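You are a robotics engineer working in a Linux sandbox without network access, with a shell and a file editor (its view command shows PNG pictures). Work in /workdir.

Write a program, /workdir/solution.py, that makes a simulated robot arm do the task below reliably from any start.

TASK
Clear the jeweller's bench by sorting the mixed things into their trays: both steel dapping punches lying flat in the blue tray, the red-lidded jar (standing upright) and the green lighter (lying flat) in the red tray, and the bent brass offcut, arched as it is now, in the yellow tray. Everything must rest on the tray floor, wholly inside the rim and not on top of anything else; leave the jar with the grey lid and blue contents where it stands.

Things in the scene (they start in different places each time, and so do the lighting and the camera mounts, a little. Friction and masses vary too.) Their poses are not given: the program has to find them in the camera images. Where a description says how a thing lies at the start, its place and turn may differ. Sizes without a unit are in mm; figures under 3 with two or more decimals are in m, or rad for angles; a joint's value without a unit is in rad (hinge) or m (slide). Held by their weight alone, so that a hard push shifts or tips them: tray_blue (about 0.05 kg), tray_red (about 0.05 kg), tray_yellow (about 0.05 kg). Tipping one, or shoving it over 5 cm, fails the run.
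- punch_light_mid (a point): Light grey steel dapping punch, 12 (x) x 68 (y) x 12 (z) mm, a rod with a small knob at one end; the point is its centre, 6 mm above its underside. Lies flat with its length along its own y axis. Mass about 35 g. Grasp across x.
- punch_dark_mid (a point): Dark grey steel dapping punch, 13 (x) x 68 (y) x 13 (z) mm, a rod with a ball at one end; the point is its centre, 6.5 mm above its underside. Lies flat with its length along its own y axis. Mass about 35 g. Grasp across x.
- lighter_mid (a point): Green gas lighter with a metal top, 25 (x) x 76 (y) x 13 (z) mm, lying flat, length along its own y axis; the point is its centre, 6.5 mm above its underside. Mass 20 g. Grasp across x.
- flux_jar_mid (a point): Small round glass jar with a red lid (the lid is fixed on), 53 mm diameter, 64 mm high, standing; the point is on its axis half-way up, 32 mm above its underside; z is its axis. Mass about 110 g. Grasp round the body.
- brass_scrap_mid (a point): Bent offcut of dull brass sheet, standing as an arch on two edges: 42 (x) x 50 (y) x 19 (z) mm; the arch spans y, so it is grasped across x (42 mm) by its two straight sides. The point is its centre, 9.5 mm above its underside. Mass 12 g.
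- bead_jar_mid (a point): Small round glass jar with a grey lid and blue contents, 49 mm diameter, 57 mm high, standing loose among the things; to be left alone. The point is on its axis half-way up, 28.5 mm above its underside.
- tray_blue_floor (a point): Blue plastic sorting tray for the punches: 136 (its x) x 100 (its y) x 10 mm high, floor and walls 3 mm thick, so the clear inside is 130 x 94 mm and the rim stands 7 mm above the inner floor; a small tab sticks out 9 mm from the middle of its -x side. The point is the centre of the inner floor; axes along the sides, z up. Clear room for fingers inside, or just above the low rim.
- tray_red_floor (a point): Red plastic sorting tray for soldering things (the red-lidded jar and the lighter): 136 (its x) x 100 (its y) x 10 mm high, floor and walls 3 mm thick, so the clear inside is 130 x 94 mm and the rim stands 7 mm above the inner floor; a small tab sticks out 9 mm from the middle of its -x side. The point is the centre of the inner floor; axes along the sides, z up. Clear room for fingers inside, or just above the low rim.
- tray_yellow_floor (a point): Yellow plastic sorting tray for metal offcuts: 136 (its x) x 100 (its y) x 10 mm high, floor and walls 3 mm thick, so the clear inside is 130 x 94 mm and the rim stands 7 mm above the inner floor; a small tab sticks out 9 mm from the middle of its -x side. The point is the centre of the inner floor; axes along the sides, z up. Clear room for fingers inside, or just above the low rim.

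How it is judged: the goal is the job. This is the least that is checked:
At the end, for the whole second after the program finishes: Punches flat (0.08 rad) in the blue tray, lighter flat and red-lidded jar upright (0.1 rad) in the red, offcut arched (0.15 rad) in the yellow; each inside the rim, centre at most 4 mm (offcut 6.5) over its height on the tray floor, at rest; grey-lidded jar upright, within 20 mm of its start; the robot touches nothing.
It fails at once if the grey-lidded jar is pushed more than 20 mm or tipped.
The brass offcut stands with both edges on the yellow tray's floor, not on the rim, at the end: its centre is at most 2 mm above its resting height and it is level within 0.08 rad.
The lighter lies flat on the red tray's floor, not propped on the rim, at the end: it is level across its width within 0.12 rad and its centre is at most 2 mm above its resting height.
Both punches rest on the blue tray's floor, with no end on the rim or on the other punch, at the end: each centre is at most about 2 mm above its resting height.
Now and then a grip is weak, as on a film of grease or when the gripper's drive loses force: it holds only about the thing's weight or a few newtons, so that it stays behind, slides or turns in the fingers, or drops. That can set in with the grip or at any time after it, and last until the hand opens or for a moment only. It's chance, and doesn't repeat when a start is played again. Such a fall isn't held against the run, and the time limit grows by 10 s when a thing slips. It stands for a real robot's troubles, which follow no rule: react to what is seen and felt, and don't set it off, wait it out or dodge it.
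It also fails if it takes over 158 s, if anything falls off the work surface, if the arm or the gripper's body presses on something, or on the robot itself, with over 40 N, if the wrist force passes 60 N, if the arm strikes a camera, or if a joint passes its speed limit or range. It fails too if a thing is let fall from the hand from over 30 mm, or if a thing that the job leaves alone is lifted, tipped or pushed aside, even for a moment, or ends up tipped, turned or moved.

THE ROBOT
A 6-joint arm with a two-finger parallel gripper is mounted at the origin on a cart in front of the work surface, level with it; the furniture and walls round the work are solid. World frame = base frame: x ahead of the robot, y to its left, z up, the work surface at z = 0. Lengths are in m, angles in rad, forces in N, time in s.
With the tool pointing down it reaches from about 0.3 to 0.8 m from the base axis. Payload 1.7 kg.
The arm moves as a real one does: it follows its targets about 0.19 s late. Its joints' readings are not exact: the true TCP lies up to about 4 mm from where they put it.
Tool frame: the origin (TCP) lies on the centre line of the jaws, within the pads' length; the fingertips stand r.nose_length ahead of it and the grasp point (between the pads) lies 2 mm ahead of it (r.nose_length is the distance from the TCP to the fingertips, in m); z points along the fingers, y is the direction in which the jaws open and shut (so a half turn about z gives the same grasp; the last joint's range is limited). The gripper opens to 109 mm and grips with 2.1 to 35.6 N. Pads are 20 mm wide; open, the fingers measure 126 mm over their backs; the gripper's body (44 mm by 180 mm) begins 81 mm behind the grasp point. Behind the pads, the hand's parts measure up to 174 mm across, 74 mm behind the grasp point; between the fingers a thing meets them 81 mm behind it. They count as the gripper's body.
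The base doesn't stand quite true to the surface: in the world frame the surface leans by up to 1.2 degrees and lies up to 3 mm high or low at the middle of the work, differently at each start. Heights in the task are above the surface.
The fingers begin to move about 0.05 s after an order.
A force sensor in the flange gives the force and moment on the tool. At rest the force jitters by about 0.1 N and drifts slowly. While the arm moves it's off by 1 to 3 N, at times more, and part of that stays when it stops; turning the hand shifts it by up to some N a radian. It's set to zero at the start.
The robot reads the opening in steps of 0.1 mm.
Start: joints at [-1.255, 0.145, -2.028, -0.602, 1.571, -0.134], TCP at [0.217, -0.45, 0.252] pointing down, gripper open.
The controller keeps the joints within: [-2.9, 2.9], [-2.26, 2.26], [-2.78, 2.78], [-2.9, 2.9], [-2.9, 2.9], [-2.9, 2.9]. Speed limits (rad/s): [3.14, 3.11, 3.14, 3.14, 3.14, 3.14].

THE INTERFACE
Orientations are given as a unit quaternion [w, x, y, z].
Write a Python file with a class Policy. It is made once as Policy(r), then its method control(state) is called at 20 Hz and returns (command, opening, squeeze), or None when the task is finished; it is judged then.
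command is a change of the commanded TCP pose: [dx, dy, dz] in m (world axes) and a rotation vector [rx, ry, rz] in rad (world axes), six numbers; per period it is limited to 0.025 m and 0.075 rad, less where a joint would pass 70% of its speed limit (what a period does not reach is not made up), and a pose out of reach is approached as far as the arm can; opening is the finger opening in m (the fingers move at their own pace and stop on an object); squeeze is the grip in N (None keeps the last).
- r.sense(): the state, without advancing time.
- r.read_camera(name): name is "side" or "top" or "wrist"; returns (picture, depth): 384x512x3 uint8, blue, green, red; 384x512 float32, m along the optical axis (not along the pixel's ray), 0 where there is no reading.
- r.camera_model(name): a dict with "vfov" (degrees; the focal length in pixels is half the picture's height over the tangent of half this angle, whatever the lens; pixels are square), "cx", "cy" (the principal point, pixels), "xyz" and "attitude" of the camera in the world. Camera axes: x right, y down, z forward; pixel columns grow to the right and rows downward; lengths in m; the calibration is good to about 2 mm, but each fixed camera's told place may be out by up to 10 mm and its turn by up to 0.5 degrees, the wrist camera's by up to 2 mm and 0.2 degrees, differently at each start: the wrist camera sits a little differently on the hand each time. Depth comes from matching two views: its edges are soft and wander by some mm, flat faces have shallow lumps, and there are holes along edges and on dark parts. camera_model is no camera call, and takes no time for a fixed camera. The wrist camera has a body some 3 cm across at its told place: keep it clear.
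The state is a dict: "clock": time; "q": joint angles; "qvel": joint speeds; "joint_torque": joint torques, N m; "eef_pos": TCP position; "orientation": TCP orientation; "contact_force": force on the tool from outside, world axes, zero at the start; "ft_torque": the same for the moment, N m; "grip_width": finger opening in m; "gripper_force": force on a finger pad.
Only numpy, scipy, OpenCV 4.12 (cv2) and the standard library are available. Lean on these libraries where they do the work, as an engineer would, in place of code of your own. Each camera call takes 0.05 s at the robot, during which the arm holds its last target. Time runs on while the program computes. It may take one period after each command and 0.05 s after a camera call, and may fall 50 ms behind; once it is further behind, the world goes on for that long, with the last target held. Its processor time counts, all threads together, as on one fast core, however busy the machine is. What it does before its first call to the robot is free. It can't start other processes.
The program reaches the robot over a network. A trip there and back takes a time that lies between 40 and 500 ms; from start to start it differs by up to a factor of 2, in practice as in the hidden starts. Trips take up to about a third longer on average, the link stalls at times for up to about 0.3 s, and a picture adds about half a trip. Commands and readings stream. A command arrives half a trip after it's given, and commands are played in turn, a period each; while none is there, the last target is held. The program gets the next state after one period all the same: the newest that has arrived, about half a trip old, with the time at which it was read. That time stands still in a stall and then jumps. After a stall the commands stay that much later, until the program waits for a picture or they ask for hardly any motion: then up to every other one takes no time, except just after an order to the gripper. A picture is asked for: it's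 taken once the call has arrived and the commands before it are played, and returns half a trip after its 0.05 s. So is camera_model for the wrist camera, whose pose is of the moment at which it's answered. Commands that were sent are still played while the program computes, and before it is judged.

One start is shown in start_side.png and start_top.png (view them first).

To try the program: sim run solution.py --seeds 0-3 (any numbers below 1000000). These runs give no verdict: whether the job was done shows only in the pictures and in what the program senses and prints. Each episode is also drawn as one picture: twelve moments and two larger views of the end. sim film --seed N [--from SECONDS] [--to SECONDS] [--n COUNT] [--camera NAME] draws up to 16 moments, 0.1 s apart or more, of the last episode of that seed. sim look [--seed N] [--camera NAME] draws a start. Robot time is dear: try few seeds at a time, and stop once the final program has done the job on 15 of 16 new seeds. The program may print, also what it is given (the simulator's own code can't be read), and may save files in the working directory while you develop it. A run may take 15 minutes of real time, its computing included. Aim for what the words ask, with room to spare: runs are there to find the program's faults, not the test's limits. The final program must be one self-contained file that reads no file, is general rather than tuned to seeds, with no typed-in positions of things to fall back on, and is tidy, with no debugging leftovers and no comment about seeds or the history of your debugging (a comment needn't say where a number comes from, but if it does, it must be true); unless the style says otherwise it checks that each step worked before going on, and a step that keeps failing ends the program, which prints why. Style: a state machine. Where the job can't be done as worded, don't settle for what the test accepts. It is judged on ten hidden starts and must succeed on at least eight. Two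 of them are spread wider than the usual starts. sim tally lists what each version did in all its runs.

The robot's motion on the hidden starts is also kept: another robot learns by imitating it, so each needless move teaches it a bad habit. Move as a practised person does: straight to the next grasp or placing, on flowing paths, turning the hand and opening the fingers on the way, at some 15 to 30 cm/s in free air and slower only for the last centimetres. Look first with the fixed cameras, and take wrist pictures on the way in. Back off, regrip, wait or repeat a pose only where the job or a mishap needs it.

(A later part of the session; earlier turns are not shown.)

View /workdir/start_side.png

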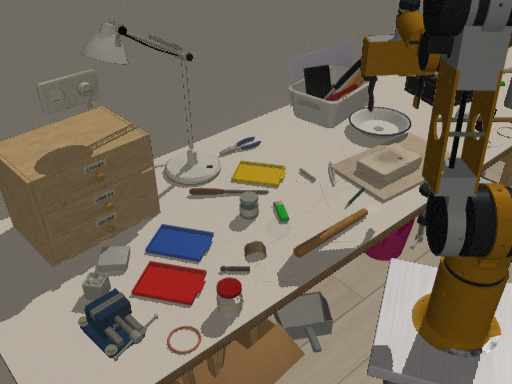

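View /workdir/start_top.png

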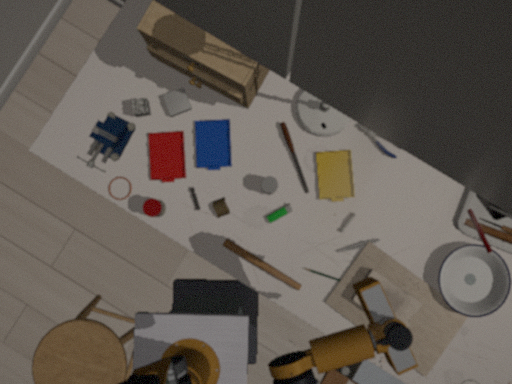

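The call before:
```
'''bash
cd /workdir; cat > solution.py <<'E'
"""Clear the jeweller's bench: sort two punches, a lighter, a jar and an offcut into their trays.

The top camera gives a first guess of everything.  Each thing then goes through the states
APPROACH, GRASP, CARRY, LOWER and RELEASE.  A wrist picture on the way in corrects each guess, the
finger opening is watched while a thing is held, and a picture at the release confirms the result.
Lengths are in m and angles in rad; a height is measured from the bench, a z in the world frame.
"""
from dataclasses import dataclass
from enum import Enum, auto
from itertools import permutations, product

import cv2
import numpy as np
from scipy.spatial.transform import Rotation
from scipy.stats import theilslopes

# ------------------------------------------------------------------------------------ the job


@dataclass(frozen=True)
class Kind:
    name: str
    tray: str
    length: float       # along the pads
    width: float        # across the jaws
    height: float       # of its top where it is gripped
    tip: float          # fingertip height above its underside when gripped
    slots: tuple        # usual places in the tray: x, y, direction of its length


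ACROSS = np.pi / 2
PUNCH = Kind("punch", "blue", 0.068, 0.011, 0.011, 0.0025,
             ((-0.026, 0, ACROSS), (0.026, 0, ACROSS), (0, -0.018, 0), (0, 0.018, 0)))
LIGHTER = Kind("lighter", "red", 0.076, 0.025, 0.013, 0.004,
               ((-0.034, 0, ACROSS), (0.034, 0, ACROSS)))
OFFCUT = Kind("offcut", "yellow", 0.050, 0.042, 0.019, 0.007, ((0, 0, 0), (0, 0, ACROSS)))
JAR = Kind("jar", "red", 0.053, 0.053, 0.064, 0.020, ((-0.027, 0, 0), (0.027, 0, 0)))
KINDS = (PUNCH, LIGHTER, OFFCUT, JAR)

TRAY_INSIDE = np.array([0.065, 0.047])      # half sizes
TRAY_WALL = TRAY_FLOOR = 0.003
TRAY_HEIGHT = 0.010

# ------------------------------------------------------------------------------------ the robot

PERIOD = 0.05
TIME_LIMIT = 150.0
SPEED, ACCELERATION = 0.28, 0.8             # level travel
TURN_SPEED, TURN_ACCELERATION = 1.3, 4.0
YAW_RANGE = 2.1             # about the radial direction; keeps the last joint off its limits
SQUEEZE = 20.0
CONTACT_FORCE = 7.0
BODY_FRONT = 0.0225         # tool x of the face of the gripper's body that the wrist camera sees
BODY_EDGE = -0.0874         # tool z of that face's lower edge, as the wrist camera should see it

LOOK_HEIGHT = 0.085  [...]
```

View /workdir/m.png

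```text
1.09 0.80 [  73.687   -3.659 -149.818]  [('p', 0.87), ('p', 0.7), ('p', 0.66), ('l', 0.91), ('o', 0.75), ('o', 0.4), ('j', 1.0)]
0.81 0.82 [  73.707   -5.554 -149.257]  [('p', 0.83), ('p', 0.7), ('p', 0.62), ('l', 0.88), ('l', 0.19), ('o', 0.76), ('o', 0.41), ('j', 1.0)]
0.59 0.88 [  72.732   -5.482 -149.257]  [('p', 0.87), ('p', 0.86), ('p', 0.84), ('l', 0.92), ('l', 0.16), ('o', 0.83), ('o', 0.37), ('j', 1.0)]
0.60 0.91 [  73.526   -3.591 -150.454]  [('p', 0.85), ('p', 0.72), ('p', 0.67), ('l', 0.87), ('l', 0.19), ('o', 0.46), ('o', 0.4), ('j', 1.0)]
0.50 0.97 [  74.135   -5.375 -150.366]  [('p', 0.83), ('p', 0.76), ('p', 0.67), ('l', 0.93), ('o', 0.81), ('o', 0.42), ('j', 1.0)]
0.58 0.96 [  73.173   -4.033 -149.491]  [('p', 0.86), ('p', 0.71), ('p', 0.7), ('l', 0.93), ('o', 0.8), ('o', 0.28), ('j', 1.0)]
0.56 0.97 [  71.945   -4.721 -148.517]  [('p', 0.87), ('p', 0.67), ('p', 0.64), ('l', 0.93), ('o', 0.79), ('o', 0.4), ('j', 1.0)]
0.60 0.95 [  73.767   -5.511 -149.771]  [('p', 0.92), ('p', 0.69), ('p', 0.67), ('l', 0.9), ('l', 0.16), ('o', 0.79), ('o', 0.41), ('j', 1.0)]
0.57 0.97 [  72.866   -5.928 -148.824]  [('p', 0.91), ('p', 0.75), ('p', 0.66), ('l', 0.87), ('o', 0.5), ('o', 0.41), ('j', 1.0)]
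0.65 0.89 [  71.979   -3.065 -148.347]  [('p', 0.86), ('p', 0.74), ('p', 0.58), ('l', 0.88), ('l', 0.19), ('o', 0.59), ('o', 0.19), ('j', 1.0)]
0.53 0.93 [  73.494   -5.087 -148.085]  [('p', 0.85), ('p', 0.66), ('p', 0.64), ('l', 0.84), ('l', 0.19), ('o', 0.75), ('o', 0.41), ('j', 1.0)]
0.58 0.92 [  71.731   -4.529 -148.727]  [('p', 0.87), ('p', 0.69), ('p', 0.69), ('l', 0.84), ('l', 0.19), ('o', 0.54), ('o', 0.38), ('j', 1.0)]
0.53 0.99 [  73.598   -4.559 -148.617]  [('p', 0.88), ('p', 0.84), ('p', 0.72), ('l', 0.98), ('o', 0.83), ('o', 0.34), ('j', 1.0)]
0.64 0.80 [  73.101   -3.82  -149.543]  [('p', 0.81), ('p', 0.73), ('p', 0.69), ('l', 0.85), ('l', 0.18), ('o', 0.77), ('o', 0.4), ('j', 1.0)]
0.69 0.95 [  72.467   -5.061 -148.951]  [('p', 0.83), ('p', 0.71), ('p', 0.67), ('l', 0.91), ('l', 0.2), ('o', 0.8), ('o', 0.39), ('j', 1.0)]
0.47 0.85 [  73.79    -5.152 -149.592]  [('p', 0.85), ('p', 0.72), ('p', 0.67), ('l', 0.9), ('l', 0.2), ('o', 0.8), ('o', 0.4), ('j', 1.0)]
0.49 0.87 [  72.334   -4.882 -151.6  ] 1.7/4.3/41.3 [('p', 0.88), ('p', 0.72), ('p', 0.69), ('l', 0.92), ('o', 0.81), ('o', 0.32), ('j', 1.0)]
0.57 1.01 [  72.376   -5.407 -148.044] -4.0/-1.5/36.4 [('p', 0.86), ('p', 0.79), ('p', 0.69), ('l', 0.87), ('l', 0.21), ('o', 0.6), ('o', 0.26), ('j', 1.0)]
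0.60 1.04 [  71.169   -5.423 -150.428] -1.0/1.3/25.0 [('p', 0.89), ('p', 0.71), ('p', 0.67), ('l', 0.91), ('o', 0.85), ('o', 0.27), ('j', 1.0)]
0.60 0.99 [  72.649   -4.255 -149.419] -1.3/1.1/33.7 [('p', 0.85), ('p', 0.73), ('p', 0.72), ('l', 0.93), ('o', 0.84), ('o', 0.38), ('j', 1.0)]
```

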